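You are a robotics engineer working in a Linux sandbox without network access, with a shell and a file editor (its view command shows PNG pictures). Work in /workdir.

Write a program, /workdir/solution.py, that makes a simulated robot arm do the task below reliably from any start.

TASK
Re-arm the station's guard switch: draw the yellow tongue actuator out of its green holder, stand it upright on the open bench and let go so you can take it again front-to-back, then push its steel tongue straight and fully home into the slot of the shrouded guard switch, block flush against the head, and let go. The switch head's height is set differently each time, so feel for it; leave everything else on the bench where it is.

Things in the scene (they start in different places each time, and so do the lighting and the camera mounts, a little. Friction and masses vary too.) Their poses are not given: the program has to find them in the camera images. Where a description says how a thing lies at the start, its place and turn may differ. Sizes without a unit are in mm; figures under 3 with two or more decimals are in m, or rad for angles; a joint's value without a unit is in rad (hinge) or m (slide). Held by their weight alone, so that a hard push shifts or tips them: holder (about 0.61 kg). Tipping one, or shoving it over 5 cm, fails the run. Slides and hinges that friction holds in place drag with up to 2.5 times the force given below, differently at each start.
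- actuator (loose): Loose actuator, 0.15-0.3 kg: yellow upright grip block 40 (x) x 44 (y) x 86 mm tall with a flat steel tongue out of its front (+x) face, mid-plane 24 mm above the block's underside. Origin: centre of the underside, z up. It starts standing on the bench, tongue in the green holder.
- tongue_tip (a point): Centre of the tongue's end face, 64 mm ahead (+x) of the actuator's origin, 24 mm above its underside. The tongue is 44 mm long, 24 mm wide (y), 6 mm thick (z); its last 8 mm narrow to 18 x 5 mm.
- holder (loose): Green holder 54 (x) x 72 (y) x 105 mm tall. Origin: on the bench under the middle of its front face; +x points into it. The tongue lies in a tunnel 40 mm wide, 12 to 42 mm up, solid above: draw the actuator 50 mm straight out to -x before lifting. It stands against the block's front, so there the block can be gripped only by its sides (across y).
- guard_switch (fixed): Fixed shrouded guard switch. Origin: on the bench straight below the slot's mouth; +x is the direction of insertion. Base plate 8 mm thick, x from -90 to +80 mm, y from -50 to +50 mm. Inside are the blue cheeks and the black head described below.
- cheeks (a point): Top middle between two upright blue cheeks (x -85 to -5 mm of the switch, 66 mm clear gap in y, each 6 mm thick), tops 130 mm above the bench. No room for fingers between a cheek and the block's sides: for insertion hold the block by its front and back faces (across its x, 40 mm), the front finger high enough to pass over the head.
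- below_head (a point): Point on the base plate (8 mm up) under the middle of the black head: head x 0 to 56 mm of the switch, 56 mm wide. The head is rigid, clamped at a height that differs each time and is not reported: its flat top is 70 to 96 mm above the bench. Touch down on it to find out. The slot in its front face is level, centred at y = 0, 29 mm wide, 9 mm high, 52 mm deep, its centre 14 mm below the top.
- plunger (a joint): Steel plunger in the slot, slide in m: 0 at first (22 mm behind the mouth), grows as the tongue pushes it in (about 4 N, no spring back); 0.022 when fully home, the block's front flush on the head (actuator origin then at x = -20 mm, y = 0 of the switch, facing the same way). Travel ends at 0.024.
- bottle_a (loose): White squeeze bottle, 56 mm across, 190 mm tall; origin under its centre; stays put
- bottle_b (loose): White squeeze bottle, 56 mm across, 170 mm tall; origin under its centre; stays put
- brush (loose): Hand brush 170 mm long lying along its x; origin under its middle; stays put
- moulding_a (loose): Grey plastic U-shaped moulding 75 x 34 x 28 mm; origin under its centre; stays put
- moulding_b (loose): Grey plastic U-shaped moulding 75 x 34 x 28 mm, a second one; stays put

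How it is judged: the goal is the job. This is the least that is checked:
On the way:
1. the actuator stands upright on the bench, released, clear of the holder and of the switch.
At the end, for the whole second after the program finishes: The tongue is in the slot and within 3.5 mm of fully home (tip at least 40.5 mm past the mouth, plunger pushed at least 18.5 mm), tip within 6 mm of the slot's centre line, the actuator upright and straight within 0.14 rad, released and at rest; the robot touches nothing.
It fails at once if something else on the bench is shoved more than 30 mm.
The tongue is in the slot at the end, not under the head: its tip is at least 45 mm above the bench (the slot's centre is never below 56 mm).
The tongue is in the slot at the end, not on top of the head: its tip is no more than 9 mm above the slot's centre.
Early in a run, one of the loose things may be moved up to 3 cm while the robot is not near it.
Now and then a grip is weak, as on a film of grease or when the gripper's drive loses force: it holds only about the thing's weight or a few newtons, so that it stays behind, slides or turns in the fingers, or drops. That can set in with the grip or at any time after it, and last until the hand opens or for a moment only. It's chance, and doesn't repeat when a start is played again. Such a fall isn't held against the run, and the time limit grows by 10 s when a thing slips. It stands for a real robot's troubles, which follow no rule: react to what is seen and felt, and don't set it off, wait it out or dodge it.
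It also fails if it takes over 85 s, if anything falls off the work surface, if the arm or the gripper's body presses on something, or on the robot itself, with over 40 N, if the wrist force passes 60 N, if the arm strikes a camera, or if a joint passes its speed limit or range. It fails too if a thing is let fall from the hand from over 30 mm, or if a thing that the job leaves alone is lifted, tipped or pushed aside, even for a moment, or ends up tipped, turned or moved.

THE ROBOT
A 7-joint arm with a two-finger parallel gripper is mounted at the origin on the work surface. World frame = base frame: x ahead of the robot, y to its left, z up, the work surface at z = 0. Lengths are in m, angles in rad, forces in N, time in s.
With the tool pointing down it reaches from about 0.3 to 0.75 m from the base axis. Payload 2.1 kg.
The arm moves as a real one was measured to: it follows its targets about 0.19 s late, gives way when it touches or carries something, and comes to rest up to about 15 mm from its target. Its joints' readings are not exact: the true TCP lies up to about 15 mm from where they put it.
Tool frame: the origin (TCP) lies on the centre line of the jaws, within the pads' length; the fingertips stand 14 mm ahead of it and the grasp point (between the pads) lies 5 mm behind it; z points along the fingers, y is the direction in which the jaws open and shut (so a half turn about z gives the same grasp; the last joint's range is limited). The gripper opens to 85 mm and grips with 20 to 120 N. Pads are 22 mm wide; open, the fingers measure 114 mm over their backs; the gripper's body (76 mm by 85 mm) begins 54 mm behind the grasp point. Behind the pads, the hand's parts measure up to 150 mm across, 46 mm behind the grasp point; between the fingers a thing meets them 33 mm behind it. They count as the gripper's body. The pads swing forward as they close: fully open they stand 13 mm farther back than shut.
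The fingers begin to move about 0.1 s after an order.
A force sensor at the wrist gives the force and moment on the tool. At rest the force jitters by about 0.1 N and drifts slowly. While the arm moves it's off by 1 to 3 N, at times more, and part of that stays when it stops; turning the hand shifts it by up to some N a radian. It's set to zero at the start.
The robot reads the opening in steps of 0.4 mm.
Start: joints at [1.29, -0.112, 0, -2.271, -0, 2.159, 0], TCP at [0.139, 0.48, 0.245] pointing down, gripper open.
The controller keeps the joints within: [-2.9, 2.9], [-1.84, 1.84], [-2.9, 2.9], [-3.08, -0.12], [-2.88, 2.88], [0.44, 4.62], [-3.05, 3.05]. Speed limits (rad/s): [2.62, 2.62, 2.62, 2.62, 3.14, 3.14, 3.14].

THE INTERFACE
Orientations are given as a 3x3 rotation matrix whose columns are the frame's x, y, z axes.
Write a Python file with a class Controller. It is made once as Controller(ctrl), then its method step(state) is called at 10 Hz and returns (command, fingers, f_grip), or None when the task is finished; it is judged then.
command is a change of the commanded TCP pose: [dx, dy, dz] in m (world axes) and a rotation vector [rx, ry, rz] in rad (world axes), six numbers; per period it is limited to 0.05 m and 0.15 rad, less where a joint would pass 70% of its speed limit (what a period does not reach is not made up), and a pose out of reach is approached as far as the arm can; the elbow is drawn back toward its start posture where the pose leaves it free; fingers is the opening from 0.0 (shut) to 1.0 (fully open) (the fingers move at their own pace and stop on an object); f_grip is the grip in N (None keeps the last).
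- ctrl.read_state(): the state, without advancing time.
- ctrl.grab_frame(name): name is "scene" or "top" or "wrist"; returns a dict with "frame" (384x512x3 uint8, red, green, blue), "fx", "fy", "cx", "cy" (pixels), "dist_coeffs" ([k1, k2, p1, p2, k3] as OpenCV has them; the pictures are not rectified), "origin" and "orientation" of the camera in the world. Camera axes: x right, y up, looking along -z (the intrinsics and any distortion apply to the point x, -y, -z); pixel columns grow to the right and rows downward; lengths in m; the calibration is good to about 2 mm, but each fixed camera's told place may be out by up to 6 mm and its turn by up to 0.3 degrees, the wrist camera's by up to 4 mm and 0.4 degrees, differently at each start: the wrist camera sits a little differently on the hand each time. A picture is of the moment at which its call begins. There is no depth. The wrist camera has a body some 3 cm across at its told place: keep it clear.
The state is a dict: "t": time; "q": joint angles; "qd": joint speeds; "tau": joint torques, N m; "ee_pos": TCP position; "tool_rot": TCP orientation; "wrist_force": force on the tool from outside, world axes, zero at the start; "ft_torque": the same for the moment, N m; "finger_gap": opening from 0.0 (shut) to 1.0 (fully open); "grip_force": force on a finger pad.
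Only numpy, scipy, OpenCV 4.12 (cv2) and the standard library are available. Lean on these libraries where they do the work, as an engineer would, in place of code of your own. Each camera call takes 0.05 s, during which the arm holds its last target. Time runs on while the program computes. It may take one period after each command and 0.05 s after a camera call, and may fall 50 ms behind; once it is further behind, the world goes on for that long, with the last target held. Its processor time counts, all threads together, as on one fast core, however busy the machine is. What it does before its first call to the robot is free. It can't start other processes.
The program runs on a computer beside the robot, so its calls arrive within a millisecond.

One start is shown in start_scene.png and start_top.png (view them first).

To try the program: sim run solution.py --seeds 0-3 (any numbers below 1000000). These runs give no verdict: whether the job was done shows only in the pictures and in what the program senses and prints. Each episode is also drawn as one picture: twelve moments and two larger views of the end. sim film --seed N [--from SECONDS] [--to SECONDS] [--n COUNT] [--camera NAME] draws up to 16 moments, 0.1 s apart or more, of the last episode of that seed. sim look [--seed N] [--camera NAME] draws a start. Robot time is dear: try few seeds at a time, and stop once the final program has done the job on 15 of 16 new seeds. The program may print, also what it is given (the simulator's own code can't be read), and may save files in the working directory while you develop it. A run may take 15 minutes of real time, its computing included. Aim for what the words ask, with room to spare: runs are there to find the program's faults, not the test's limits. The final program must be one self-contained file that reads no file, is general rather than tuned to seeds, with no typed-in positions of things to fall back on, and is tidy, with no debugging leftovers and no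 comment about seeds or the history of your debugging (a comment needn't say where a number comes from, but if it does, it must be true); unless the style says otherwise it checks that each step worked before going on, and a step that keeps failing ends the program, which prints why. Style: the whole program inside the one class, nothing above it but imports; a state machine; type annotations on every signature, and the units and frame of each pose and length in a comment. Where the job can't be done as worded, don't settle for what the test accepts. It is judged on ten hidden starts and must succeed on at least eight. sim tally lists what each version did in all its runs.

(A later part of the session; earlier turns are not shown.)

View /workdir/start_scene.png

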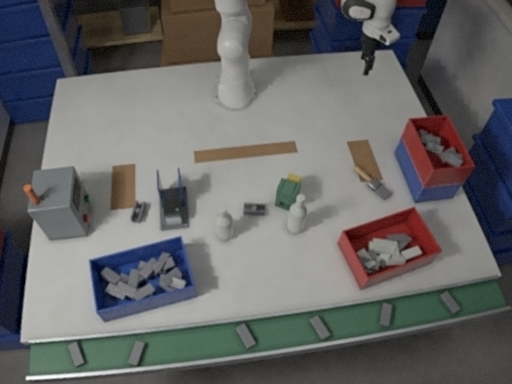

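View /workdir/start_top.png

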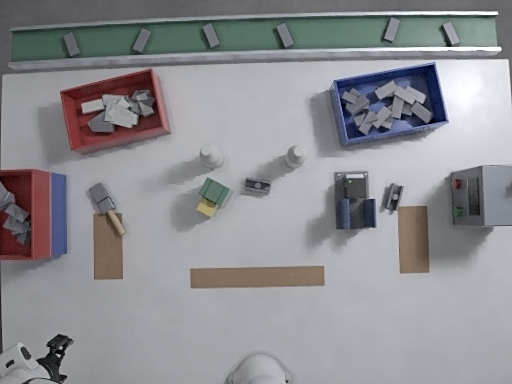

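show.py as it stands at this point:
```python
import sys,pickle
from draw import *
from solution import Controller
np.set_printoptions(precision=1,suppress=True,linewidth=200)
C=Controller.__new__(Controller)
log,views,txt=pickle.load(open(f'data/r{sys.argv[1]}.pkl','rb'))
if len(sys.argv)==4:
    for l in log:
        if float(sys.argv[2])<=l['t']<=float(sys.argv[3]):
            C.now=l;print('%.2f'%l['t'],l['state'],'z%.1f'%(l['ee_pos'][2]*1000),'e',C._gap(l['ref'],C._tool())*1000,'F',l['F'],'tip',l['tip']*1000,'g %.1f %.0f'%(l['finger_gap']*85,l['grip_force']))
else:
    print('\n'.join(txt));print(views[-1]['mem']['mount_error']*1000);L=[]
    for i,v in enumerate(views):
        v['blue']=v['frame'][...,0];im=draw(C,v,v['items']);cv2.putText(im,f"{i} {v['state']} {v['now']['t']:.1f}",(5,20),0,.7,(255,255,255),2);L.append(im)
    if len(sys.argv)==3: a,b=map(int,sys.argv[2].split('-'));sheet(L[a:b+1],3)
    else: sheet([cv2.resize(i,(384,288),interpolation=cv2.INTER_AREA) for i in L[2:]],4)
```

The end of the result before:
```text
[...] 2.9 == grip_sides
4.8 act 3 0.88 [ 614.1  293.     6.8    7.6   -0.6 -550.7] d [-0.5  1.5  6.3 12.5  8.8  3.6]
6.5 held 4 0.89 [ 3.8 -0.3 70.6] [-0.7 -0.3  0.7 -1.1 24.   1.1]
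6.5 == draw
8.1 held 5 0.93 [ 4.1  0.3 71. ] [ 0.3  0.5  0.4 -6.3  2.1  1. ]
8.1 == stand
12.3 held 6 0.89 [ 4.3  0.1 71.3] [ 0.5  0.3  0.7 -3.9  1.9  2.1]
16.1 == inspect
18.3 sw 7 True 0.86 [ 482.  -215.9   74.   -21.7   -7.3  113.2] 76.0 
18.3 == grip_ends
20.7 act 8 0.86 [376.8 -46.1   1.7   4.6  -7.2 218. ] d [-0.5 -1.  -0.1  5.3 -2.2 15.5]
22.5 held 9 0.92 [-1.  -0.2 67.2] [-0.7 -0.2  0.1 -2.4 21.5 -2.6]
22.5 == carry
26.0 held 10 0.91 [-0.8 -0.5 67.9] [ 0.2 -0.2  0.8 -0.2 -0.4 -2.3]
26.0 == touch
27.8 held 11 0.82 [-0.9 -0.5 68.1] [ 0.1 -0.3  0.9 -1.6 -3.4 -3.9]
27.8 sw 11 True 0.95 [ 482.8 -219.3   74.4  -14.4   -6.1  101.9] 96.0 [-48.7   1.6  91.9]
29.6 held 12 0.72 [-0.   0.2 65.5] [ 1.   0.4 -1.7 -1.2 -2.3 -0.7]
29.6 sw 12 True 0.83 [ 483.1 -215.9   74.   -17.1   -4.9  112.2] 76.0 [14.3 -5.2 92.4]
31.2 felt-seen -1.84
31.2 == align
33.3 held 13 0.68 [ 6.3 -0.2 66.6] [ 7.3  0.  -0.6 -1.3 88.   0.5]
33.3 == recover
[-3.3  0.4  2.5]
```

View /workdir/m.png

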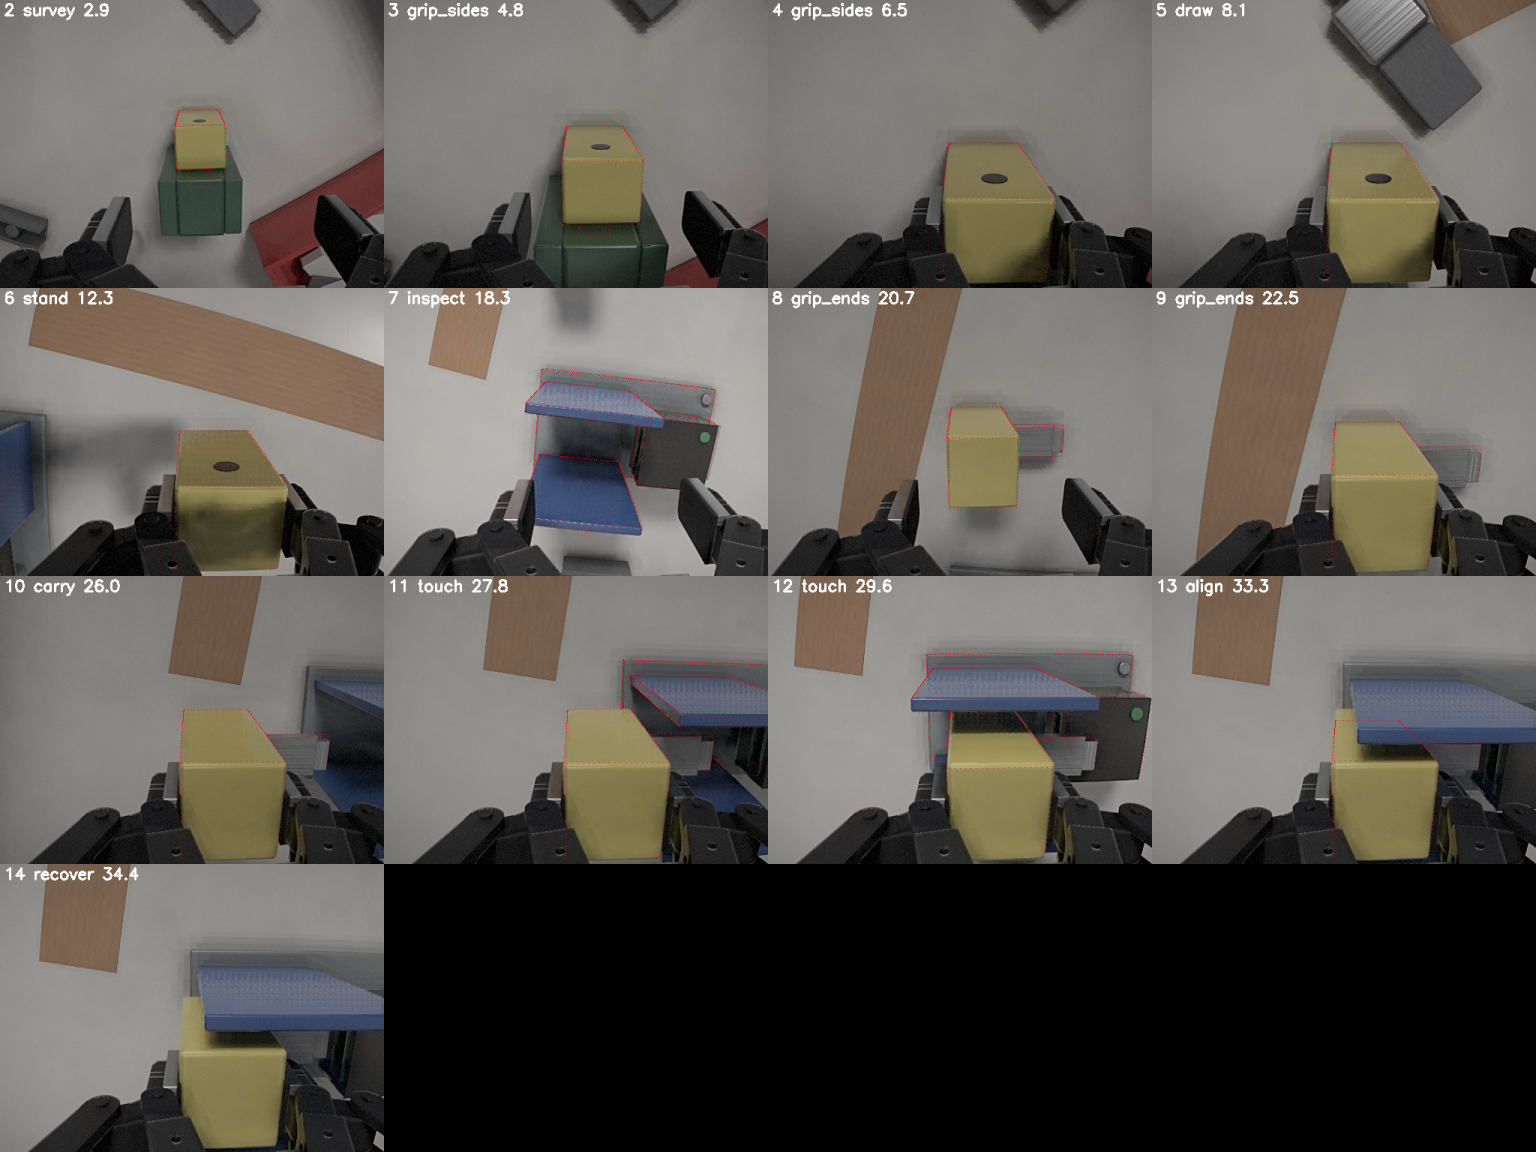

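```bash
cd /workdir; python3 show.py 1 15 18.5 | cut -c1-120; python3 show.py 1 29.8 40; python3 show.py 1 11-16 >/dev/null
```

View /workdir/m.png

```text
15.00 stand z94.1 e [ -1.8   1.6 -14.7   1.5  19.8   0. ] F [-0.1 -0.7 -1. ] tip [-138.5 -100.1   53.2] g 43.0 93
15.10 stand z86.2 e [-0.1  2.2 -6.8  1.7 11.5  0.1] F [-0.7 -0.5 -1.7] tip [-140.5 -100.9   44.7] g 43.0 93
15.20 stand z80.7 e [ 2.4  3.4 -1.2  5.1 -5.8  1.6] F [-0.8 -0.8 -3. ] tip [-143.6 -102.7   38. ] g 43.0 93
15.30 stand z78.5 e [  2.7   2.7   1.    4.6 -15.7   2.1] F [-0.8  0.1 -2.4] tip [-144.4 -102.    35.1] g 43.0 93
15.40 stand z78.2 e [  1.3   0.9   1.3   1.8 -16.    1.9] F [ 0.1 -0.2 -1.6] tip [-143.2 -100.    34.8] g 43.0 93
15.50 stand z78.4 e [ -0.4  -0.7   1.   -1.7 -10.    1.6] F [-0.3 -0.4 -2.1] tip [-141.4  -98.    35.4] g 43.0 93
15.60 stand z78.9 e [-1.2 -1.6  0.5 -2.6 -4.6  0.9] F [-0.6 -0.4 -1.7] tip [-140.5  -96.9   36.3] g 43.0 93
15.70 stand z79.1 e [-1.1 -1.8  0.4 -2.1 -1.1  0.3] F [-0.6 -0.5 -2.2] tip [-140.4  -96.7   36.6] g 43.0 93
15.80 stand z79.1 e [-0.5 -1.3  0.3 -0.7  0.3 -0.1] F [-0.5 -0.1 -2.3] tip [-140.9  -97.3   36.8] g 43.0 93
15.90 stand z79.4 e [-0.1 -0.8 -1.9 -0.1  1.5 -0.3] F [0. 0. 0.] tip [-141.2  -97.8   37.2] g 43.0 93
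16.00 stand z79.6 e [ 0.1 -0.4 -4.2  0.1  2.2 -0.4] F [-0.1 -0.3  0.3] tip [-141.3  -98.3   37.5] g 43.0 93
16.10 stand z79.5 e [-0.2 -0.1 -6.  -0.3  3.4 -0.3] F [-0.2 -0.2  0.3] tip [-141.   -98.5   37.4] g 43.0 93
16.20 stand z78.6 e [-0.8 -0.2 -7.2 -1.4  5.6 -0.3] F [-0.5  0.1  0.3] tip [-140.3  -98.3   36.7] g 43.0 93
16.30 stand z76.8 e [-0.9  0.  -7.4 -1.5  6.  -0.3] F [-0.   0.5  0.4] tip [-140.2  -98.5   34.9] g 43.0 93
16.40 stand z74.7 e [-0.8  0.2 -7.2 -1.3  5.2 -0. ] F [0.1 0.  0.3] tip [-140.2  -98.7   32.7] g 43.0 93
16.50 stand z72.4 e [-0.6  0.3 -6.9 -0.8  3.7  0. ] F [-0.1 -0.1  0.2] tip [-140.5  -98.9   30.3] g 43.0 93
16.60 stand z70.0 e [-0.4  0.4 -6.6 -0.4  2.2  0.1] F [0.  0.1 0.1] tip [-140.8  -99.    27.9] g 43.0 93
16.70 stand z67.8 e [-0.2  0.5 -6.3  0.   1.   0.2] F [-0.1  0.1  0.3] tip [-141.   -99.1   25.5] g 43.0 93
16.80 stand z67.2 e [-0.8  0.1  0.  -0.3  3.1  0. ] F [-0.8 -0.5  4. ] tip [-140.4  -98.7   25.1] g 43.0 93
16.90 stand z67.1 e [-1.2 -0.2  0.1 -0.5  5.8 -0.4] F [-1.  -0.8  6.3] tip [-139.9  -98.2   25.1] g 43.0 94
17.00 stand z67.3 e [-1.3 -0.4 -0.1 -1.8  5.3  0.2] F [0.1 0.1 0.5] tip [0. 0. 0.] g 43.0 93
17.10 stand z67.2 e [-0.9 -0.7 -0.1 -2.5  4.2  0. ] F [-0.1  0.1  0.4] tip [0. 0. 0.] g 43.0 93
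17.20 stand z66.7 e [-0.4 -0.8  0.4 -2.5  2.2 -0.2] F [0.  0.1 2. ] tip [0. 0. 0.] g 56.1 0
17.30 stand z66.5 e [-0.3 -0.8  0.7 -2.9  0.9  0.4] F [-0.1  0.3  2.1] tip [0. 0. 0.] g 68.8 0
17.40 stand z66.7 e [-0.5 -0.8  0.5 -3.6  0.8  0.6] F [ 0.1 -0.   2.2] tip [0. 0. 0.] g 69.2 0
17.50 stand z66.8 e [-0.6 -0.9  4.  -3.7  1.1  0.3] F [0.2 0.1 1.9] tip [0. 0. 0.] g 69.2 0
17.60 stand z67.0 e [-0.7 -0.9 13.8 -3.7  1.5 -0. ] F [ 0.  -0.   2.1] tip [0. 0. 0.] g 69.2 0
17.70 stand z67.6 e [-0.4 -0.9 27.6 -3.7  0.2  0.1] F [0.3 0.5 1.5] tip [0. 0. 0.] g 69.2 0
17.80 stand z70.4 e [ 0.2 -0.2 41.8  1.2 -4.5  0.3] F [-0.2  0.   1.1] tip [0. 0. 0.] g 69.2 0
17.90 stand z77.9 e [-0.2 -0.  52.2  8.1 -9.6  0. ] F [0.5 0.6 1.2] tip [0. 0. 0.] g 69.2 0
18.00 stand z90.6 e [ -1.5  -0.8  56.4  12.9 -13.1   0.4] F [-0.   0.1  1.5] tip [0. 0. 0.] g 69.2 0
18.10 stand z107.5 e [ -3.   -1.7  53.8  15.2 -13.5   0.7] F [1.1 0.3 1.8] tip [0. 0. 0.] g 69.2 0
18.20 stand z126.5 e [ -4.   -2.4  44.8  14.9 -10.1   0.6] F [1.  0.5 2.6] tip [0. 0. 0.] g 69.2 0
18.30 stand z144.8 e [-4.1 -2.1 30.2 11.9 -2.8  0.2] F [0.7 1.  2.3] tip [0. 0. 0.] g 69.2 0
18.40 inspect z160.1 e [-1.7 -0.2 14.9  7.   6.3 12.3] F [ 1.  -0.5  2.4] tip [0. 0. 0.] g 69.2 0
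18.50 inspect z171.4 e [ 3.4  2.1  3.9  0.  14.2 47.1] F [-0.7 -0.2  3.4] tip [0. 0. 0.] g 69.2 0
29.81 touch z140.4 e [ 2.9  0.5  0.3  3.3  2.6 -0.6] F [ 0.  -0.2 -1.7] tip [ 12.6  -0.1 100.5] g 39.6 22
29.91 touch z139.6 e [ 1.2 -0.5  1.1  3.1  1.4 -1.3] F [ 0.2 -0.2 -1.5] tip [14.2  1.1 99.6] g 39.6 22
30.01 touch z139.2 e [ 0.6 -1.1  0.3  2.8  0.5 -1.6] F [0. 0. 0.] tip [14.2 -1.1 99.1] g 39.6 22
30.16 touch z139.2 e [ 0.6 -1.3 -0.9  2.5  0.1 -2. ] F [-0.2 -0.3 -0. ] tip [14.2 -0.8 99.1] g 39.6 22
30.26 touch z139.2 e [ 0.5 -1.3 -2.1  2.1 -0.1 -1.9] F [-0.5 -0.5 -0.1] tip [14.2 -0.8 99.1] g 39.6 22
30.36 touch z139.2 e [ 0.3 -1.  -3.3  2.  -0.3 -1.7] F [-0.1 -0.2 -0.1] tip [14.5 -1.1 99.1] g 39.6 22
30.46 touch z138.9 e [ 0.2 -0.3 -4.2  2.4 -1.  -1.2] F [ 0.  -0.3 -0.2] tip [14.6 -1.8 98.7] g 39.6 22
30.56 touch z138.3 e [ 0.3  0.6 -4.8  3.1 -2.2 -0.7] F [ 0.1 -0.3  0.1] tip [14.5 -2.8 98.1] g 39.6 22
30.66 touch z137.5 e [ 0.6  1.1 -5.2  3.4 -3.2 -0.4] F [-0.1 -0.4 -0.1] tip [14.3 -3.3 97.2] g 39.6 22
30.76 touch z136.3 e [ 0.8  0.9 -5.2  2.8 -3.4 -0.6] F [-0.3 -0.4 -0.2] tip [14.  -3.2 95.9] g 39.6 22
30.86 touch z134.8 e [ 1.1  0.5 -4.9  2.  -3.1 -0.9] F [-0.2 -0.4  0.2] tip [13.7 -2.7 94.5] g 39.6 22
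30.96 touch z133.3 e [ 1.1  0.1 -4.6  1.4 -2.6 -1.3] F [ 0.2 -0.4 -0.3] tip [13.6 -2.3 93. ] g 39.6 22
31.06 touch z131.7 e [ 1.  -0.  -4.2  1.1 -2.2 -1.4] F [-0.2 -0.4 -0. ] tip [13.7 -2.2 91.5] g 39.6 22
31.16 touch z130.3 e [ 0.7  0.  -4.   0.9 -1.9 -0.9] F [-0.2 -0.5 -0.4] tip [13.9 -2.3 90.1] g 39.6 22
31.26 touch z129.0 e [ 0.4  0.2 -3.9  0.7 -1.5 -0.4] F [-0.1 -0.3  0.2] tip [14.3 -2.4 88.8] g 39.6 22
31.36 touch z128.8 e [-0.  -0.1 -4.9 -0.5 -0.1 -0.3] F [-0.4 -0.6  1.3] tip [14.7 -2.1 88.6] g 39.6 22
31.46 touch z128.7 e [-0.3 -0.2 -6.  -1.2  0.8 -0.2] F [-0.6 -0.5  2.3] tip [15.  -1.9 88.6] g 39.6 22
31.56 align z128.6 e [-1.   1.2  2.7 -2.3  2.2 -0.6] F [-0.7 -0.8  3.1] tip [13.9 -2.5 16.8] g 39.6 22
31.66 align z128.5 e [-1.6  2.6  5.5 -3.3  3.4 -0.9] F [-0.2 -1.1  2.5] tip [14.  -2.3 16.7] g 39.6 22
31.76 align z128.7 e [-2.8  2.4  5.2 -3.6  3.5 -0.4] F [ 0.1 -0.6  0.2] tip [13.9 -1.9 16.9] g 39.6 22
31.86 align z129.2 e [-5.1  1.4  4.7 -3.4  2.5 -0.6] F [-0.5 -0.8  0.3] tip [12.8 -0.7 17.4] g 39.6 22
31.96 align z129.3 e [-8.1  0.3  4.6 -3.9  2.3 -0.7] F [-0.4 -0.2  0. ] tip [11.4  0.8 17.4] g 39.6 22
32.06 align z129.2 e [-11.5  -0.3   4.5  -4.2   1.8  -0.2] F [ 0.2 -0.5 -0.2] tip [10.1  1.8 17.3] g 39.6 22
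32.16 align z129.1 e [-13.6  -0.5   4.5  -4.2   0.6   0.4] F [ 0.1 -0.6 -0.4] tip [ 7.7  2.2 17.2] g 39.6 22
32.26 align z129.3 e [-13.3  -0.7   4.3  -4.   -0.9   0.9] F [-0.6 -0.4 -0.2] tip [ 4.2  2.3 17.3] g 39.6 22
32.36 align z129.7 e [-10.5  -0.9   3.9  -3.9  -2.5   1.5] F [-0.5 -0.1  0.4] tip [ 0.1  2.1 17.7] g 39.6 22
32.46 align z130.4 e [-6.4 -1.   2.  -3.9 -3.6  1.7] F [-0.5  0.1  0. ] tip [-4.   1.7 18.4] g 39.6 22
32.56 align z131.3 e [-3.3 -0.5 -2.1 -4.1 -4.1  1.9] F [-0.3 -0.4 -0.2] tip [-6.9  1.  19.4] g 39.6 22
32.66 align z132.1 e [-1.9  0.5 -7.2 -3.9 -3.8  2.4] F [-0.  -0.8  0.3] tip [-8.1 -0.2 20.2] g 39.6 22
32.76 align z131.6 e [ -1.2   1.3 -11.4  -2.1  -4.1   2.5] F [-0.3 -0.2  0.4] tip [-8.7 -1.2 19.7] g 39.6 22
32.86 align z130.2 e [ -0.2   2.4 -14.2   0.4  -4.7   2.7] F [-0.2 -0.5  0.6] tip [-9.4 -2.4 18.3] g 39.6 22
32.96 align z127.5 e [  0.4   2.7 -14.7   1.2  -3.4   2.6] F [-0.2 -0.3  0.4] tip [-10.   -2.8  15.7] g 39.6 22
33.06 align z123.5 e [  1.1   2.4 -11.9   1.4  -2.3   2. ] F [-0.6 -0.7  0.3] tip [-10.6  -2.6  11.8] g 39.6 22
33.16 align z118.9 e [ 1.5  2.1 -7.3  1.8 -1.9  1.4] F [-0.5 -0.1  0.3] tip [-11.2  -2.3   7.3] g 39.6 22
33.26 align z115.0 e [ 1.7  1.8 -3.4  2.9 -3.1  0.9] F [ 0.5 -0.5  0.6] tip [-11.5  -2.1   3.2] g 39.6 22
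33.36 align z112.3 e [ 2.   2.  -0.7  4.9 -5.3  0.8] F [-0.4 -0.5 -0.2] tip [-12.   -2.5   0.4] g 39.6 22
33.46 align z111.3 e [ 1.7  1.7  0.3  5.7 -6.1  0.7] F [-0.1 -0.4 -0.2] tip [-11.7  -2.2  -0.6] g 39.6 22
33.56 align z111.5 e [ 1.   1.   0.1  4.9 -5.2  0.7] F [-0.5  0.  -0.2] tip [-11.1  -1.4  -0.4] g 39.6 22
33.66 align z111.9 e [ 1.   0.2 -0.3  3.6 -3.9  0.3] F [-0.  -0.1  0.2] tip [-10.3   0.5   0.1] g 39.6 22
33.81 align z112.2 e [ 1.9 -0.8 -0.6  1.6 -2.2  0. ] F [-0.  -0.5 -0.2] tip [-9.8  1.2  0.5] g 39.6 22
33.91 align z112.3 e [ 3.3 -1.5 -0.7  1.  -1.8 -0.1] F [-0.3 -0.5  0.1] tip [-9.5  1.5  0.6] g 39.6 22
34.01 align z112.3 e [ 4.6 -2.  -0.7  0.8 -1.8 -0.3] F [-0.2 -0.6 -0.2] tip [-9.5  1.6  0.6] g 39.6 22
34.11 align z112.3 e [ 4.8 -2.2 -0.7  0.7 -1.9 -0.5] F [-0.5 -0.4 -0.4] tip [-9.1  1.6  0.6] g 39.6 22
34.21 align z112.3 e [ 3.8 -2.  -0.6  0.4 -1.5 -0.4] F [-0.4 -0.6 -0.1] tip [-8.1  1.5  0.6] g 39.6 22
34.31 align z112.2 e [ 2.5 -1.4 -0.6  0.3 -1.1 -0.1] F [-0.4 -0.7 -0.1] tip [-6.7  1.1  0.5] g 39.6 22
34.41 align z112.0 e [ 1.4 -0.9 -0.4  0.2 -0.7  0.2] F [-0.5 -0.4 -0.2] tip [-5.5  0.7  0.4] g 39.6 22
34.51 align z111.7 e [ 0.8 -0.5 -0.1  0.2 -0.7  0.3] F [-0.1 -0.4  0. ] tip [-4.9  0.4  0.1] g 39.6 22
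34.61 insert z111.5 e [ 1.6 -0.2  0.1 -0.6 -0.3  0.9] F [0. 0. 0.] tip [-4.6 -0.1 -0.1] g 39.6 22
34.76 insert z111.5 e [ 3.2 -0.4  0.2 -0.8 -0.2  0.8] F [-0.1 -0.1 -0.1] tip [-4.4  0.  -0.1] g 39.6 22
34.86 insert z111.5 e [ 4.7 -0.7  0.2 -0.8 -0.1  0.3] F [ 0.  -0.1 -0.2] tip [-4.2  0.2 -0.1] g 39.6 22
34.96 insert z111.5 e [ 5.6 -1.1  0.2 -1.1  0.4 -0.2] F [-0.1 -0.2  0. ] tip [-3.3  0.5 -0.1] g 39.6 22
35.06 insert z111.6 e [ 5.7 -1.3  0.2 -1.7  1.2 -0.3] F [ 0.2  0.1 -0.4] tip [-1.6  0.7 -0.1] g 39.6 22
35.16 insert z111.6 e [ 5.5 -1.1  0.3 -2.2  1.9 -0.1] F [-0.1 -0.4 -0.1] tip [ 0.5  0.6 -0.1] g 39.6 22
35.26 insert z111.5 e [ 5.1 -1.   0.3 -2.7  2.8  0.1] F [ 0.1 -0.1 -0.5] tip [ 2.7  0.5 -0.1] g 39.6 22
35.36 insert z111.4 e [ 4.8 -1.   0.4 -3.1  3.6  0. ] F [ 0.1  0.3 -0.5] tip [ 4.8  0.5 -0.2] g 39.6 22
35.46 insert z111.4 e [ 4.6 -1.1  0.5 -3.7  4.5  0. ] F [0.2 0.4 0.1] tip [ 6.8  0.7 -0.1] g 39.6 22
35.56 insert z111.4 e [ 4.5 -1.2  0.6 -4.2  5.2  0. ] F [ 0.3  0.  -0. ] tip [ 8.7  0.9 -0.2] g 39.6 22
35.66 insert z111.3 e [ 4.5 -1.4  0.6 -4.5  5.7  0. ] F [-0.   0.1 -0.2] tip [10.5  1.  -0.2] g 39.6 22
35.76 insert z111.4 e [ 4.7 -1.3  0.7 -4.   5.2 -0.1] F [ 0.1  0.1 -0.2] tip [12.2  0.9 -0.3] g 39.6 22
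35.86 insert z111.4 e [ 4.8 -1.1  0.6 -3.2  4.4  0.1] F [-0.1  0.4 -0.1] tip [13.8  0.7 -0.3] g 39.6 22
35.96 insert z111.6 e [ 4.9 -0.9  0.5 -2.4  3.7  0.1] F [-0.1  0.1  0.5] tip [15.5  0.5 -0.2] g 39.6 22
36.06 insert z111.8 e [ 5.  -0.9  0.3 -1.8  3.1 -0.1] F [ 0.1  0.2 -0.3] tip [17.2  0.4 -0.1] g 39.6 22
36.16 insert z111.9 e [ 5.2 -0.9  0.2 -1.3  2.6 -0.3] F [-0.   0.5 -0.5] tip [18.8  0.4  0. ] g 39.6 22
36.26 insert z112.0 e [ 5.4 -0.9  0.2 -0.9  2.2 -0.6] F [-0.1  0.4 -0. ] tip [20.4  0.3  0. ] g 39.6 22
36.36 insert z112.1 e [ 5.5 -0.9  0.2 -0.5  1.9 -0.8] F [ 0.  -0.1 -0.1] tip [22.1  0.4  0.1] g 39.6 22
36.46 insert z111.8 e [ 7.  -0.7  0.5  2.1 -1.1 -1.4] F [-1.6  0.2  0.3] tip [22.4 -0.1 -0.4] g 39.6 22
36.56 insert z111.5 e [ 8.7 -0.9  0.7  3.9 -3.3 -2.1] F [-2.4  0.7 -0.1] tip [22.4 -0.2 -0.7] g 39.6 22
36.66 insert z111.4 e [10.2 -0.9  0.9  5.6 -5.3 -2.6] F [-3.5  0.5  0.6] tip [22.5 -0.4 -1. ] g 39.6 22
36.76 insert z111.3 e [11.9 -0.9  1.   7.2 -7.5 -3. ] F [-4.5  0.6  0.6] tip [22.6 -0.6 -1.2] g 39.6 22
36.86 insert z111.4 e [13.5 -1.2  1.   7.3 -9.5 -2.8] F [-6.   0.4  1.3] tip [22.7 -0.6 -1.3] g 39.6 22
36.96 insert z111.5 e [ 15.1  -1.4   1.    5.8 -10.6  -2. ] F [-7.7  0.3  2.7] tip [22.8 -0.6 -1.3] g 39.6 22
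37.06 insert z111.6 e [ 16.7  -1.7   0.8   4.  -11.5  -1.6] F [-8.8  0.1  2.1] tip [22.9 -0.4 -1.2] g 39.6 22
37.16 insert z111.7 e [ 17.7  -1.7   0.8   3.2 -11.5  -2. ] F [-8.7  0.7  1.8] tip [23.8 -0.5 -1.2] g 39.6 22
37.26 insert z111.7 e [ 17.6  -1.8   0.8   2.6 -10.7  -2.4] F [-9.   0.7  1.8] tip [25.7 -0.3 -1.2] g 39.6 22
37.36 insert z111.6 e [16.7 -1.8  0.9  1.7 -9.5 -2.3] F [-8.8  0.8  2. ] tip [28.4 -0.2 -1.2] g 39.6 22
37.46 insert z111.6 e [15.5 -1.8  1.   0.8 -8.1 -2. ] F [-8.4  0.6  2.2] tip [31.5  0.  -1.2] g 39.6 22
37.56 insert z111.6 e [14.3 -1.8  1.1 -0.1 -6.7 -1.5] F [-8.9  1.   2.1] tip [34.5  0.2 -1.2] g 39.6 22
37.66 insert z111.7 e [13.8 -1.7  0.9  1.1 -8.  -1.8] F [-8.9  1.3  1.5] tip [36.8  0.1 -1.2] g 39.6 22
37.76 insert z111.9 e [ 13.9  -1.8   0.7   4.1 -11.6  -1.6] F [-8.3  1.1  0.7] tip [38.4 -0.  -1.2] g 39.6 22
37.86 insert z112.1 e [ 13.3  -1.9   0.6   5.2 -12.8  -1.2] F [-8.5  0.7  1. ] tip [40.6  0.1 -1.2] g 39.6 22
37.96 insert z112.1 e [ 12.1  -1.7   0.7   4.3 -11.3  -0.7] F [-9.   1.6  1.3] tip [43.7  0.1 -1.1] g 39.6 22
38.06 insert z111.9 e [ 12.6  -1.7   0.9   4.3 -11.2  -0.8] F [-13.1   1.3   3.3] tip [45.1  0.  -1.3] g 39.6 23
38.16 insert z111.9 e [ 14.4  -1.9   0.9   4.3 -11.3  -0.9] F [-13.5   1.2   3.2] tip [45.   0.  -1.4] g 39.6 23
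38.26 insert z111.9 e [ 16.1  -2.2   0.9   4.2 -11.2  -1. ] F [-13.9   1.2   3. ] tip [45.1  0.1 -1.3] g 39.6 23
38.36 insert z111.9 e [ 17.9  -2.4   0.9   4.1 -11.2  -1.2] F [-15.3   1.2   3.7] tip [45.1  0.1 -1.3] g 39.6 23
38.46 insert z112.0 e [ 17.7  -2.3   0.9   4.2 -11.   -1.5] F [-17.    1.3   4.2] tip [45.3  0.1 -1.2] g 39.6 23
38.56 insert z112.0 e [ 17.6  -2.3   0.9   4.3 -11.2  -1.9] F [-18.3   1.7   4.1] tip [45.4  0.1 -1.2] g 39.6 23
38.66 insert z112.0 e [ 17.6  -2.3   0.9   4.7 -11.7  -2.1] F [-19.2   1.6   4.3] tip [45.4  0.1 -1.2] g 39.6 22
38.76 insert z111.9 e [ -0.5  -0.1   0.6   5.1 -12.3  -2.2] F [-19.8   1.6   4.7] tip [45.5  0.  -1.3] g 39.6 22
38.86 insert z111.9 e [ -0.5  -0.1   0.7   5.5 -12.7  -2.3] F [-19.8   1.5   3.7] tip [45.5 -0.  -1.4] g 39.6 22
38.96 insert z111.7 e [ -0.1  -0.    0.9   5.4 -12.9  -1.6] F [-12.    2.1   2. ] tip [45.  -0.2 -1.6] g 39.6 21
39.06 insert z111.6 e [ -0.1   0.    0.9   5.4 -12.9  -1.6] F [-12.6   2.1   2.4] tip [45.  -0.2 -1.7] g 39.6 21
39.16 insert z111.7 e [ -0.2   0.    0.9   5.4 -12.8  -1.5] F [-13.8   2.4   2.7] tip [45.1 -0.2 -1.6] g 39.6 21
39.26 insert z111.7 e [ -0.1   0.    0.9   4.9 -12.2  -0.5] F [-13.3   2.7   2.5] tip [45.1 -0.2 -1.6] g 39.6 21
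39.36 insert z111.6 e [-0.   0.1  0.9  2.1 -8.6  1.8] F [-12.1   2.4   1.6] tip [45.1 -0.3 -1.4] g 39.6 21
39.46 insert z111.5 e [ 0.1  0.2  1.1 -0.9 -4.9  2.6] F [-11.5   2.2   1.2] tip [45.2 -0.4 -1.4] g 39.6 21
39.56 recover z111.3 e [0. 0. 0. 0. 0. 0.] F [-11.2   1.6   1.2] tip [45.2 -0.4 -1.4] g 39.6 21
39.71 recover z111.3 e [ 0.1  0.1  0.  -0.9  1.8  0.1] F [-10.7   1.9   0.9] tip [45.2 -0.5 -1.3] g 39.6 21
39.81 recover z111.3 e [ 0.1  0.1  0.  -1.4  2.4  0.1] F [-10.2   2.1   1.3] tip [45.2 -0.5 -1.3] g 39.6 21
39.91 recover z111.2 e [ 0.2  0.2  0.1 -1.3  2.3 -0. ] F [-9.5  1.6  0.5] tip [45.1 -0.5 -1.3] g 39.6 21
```

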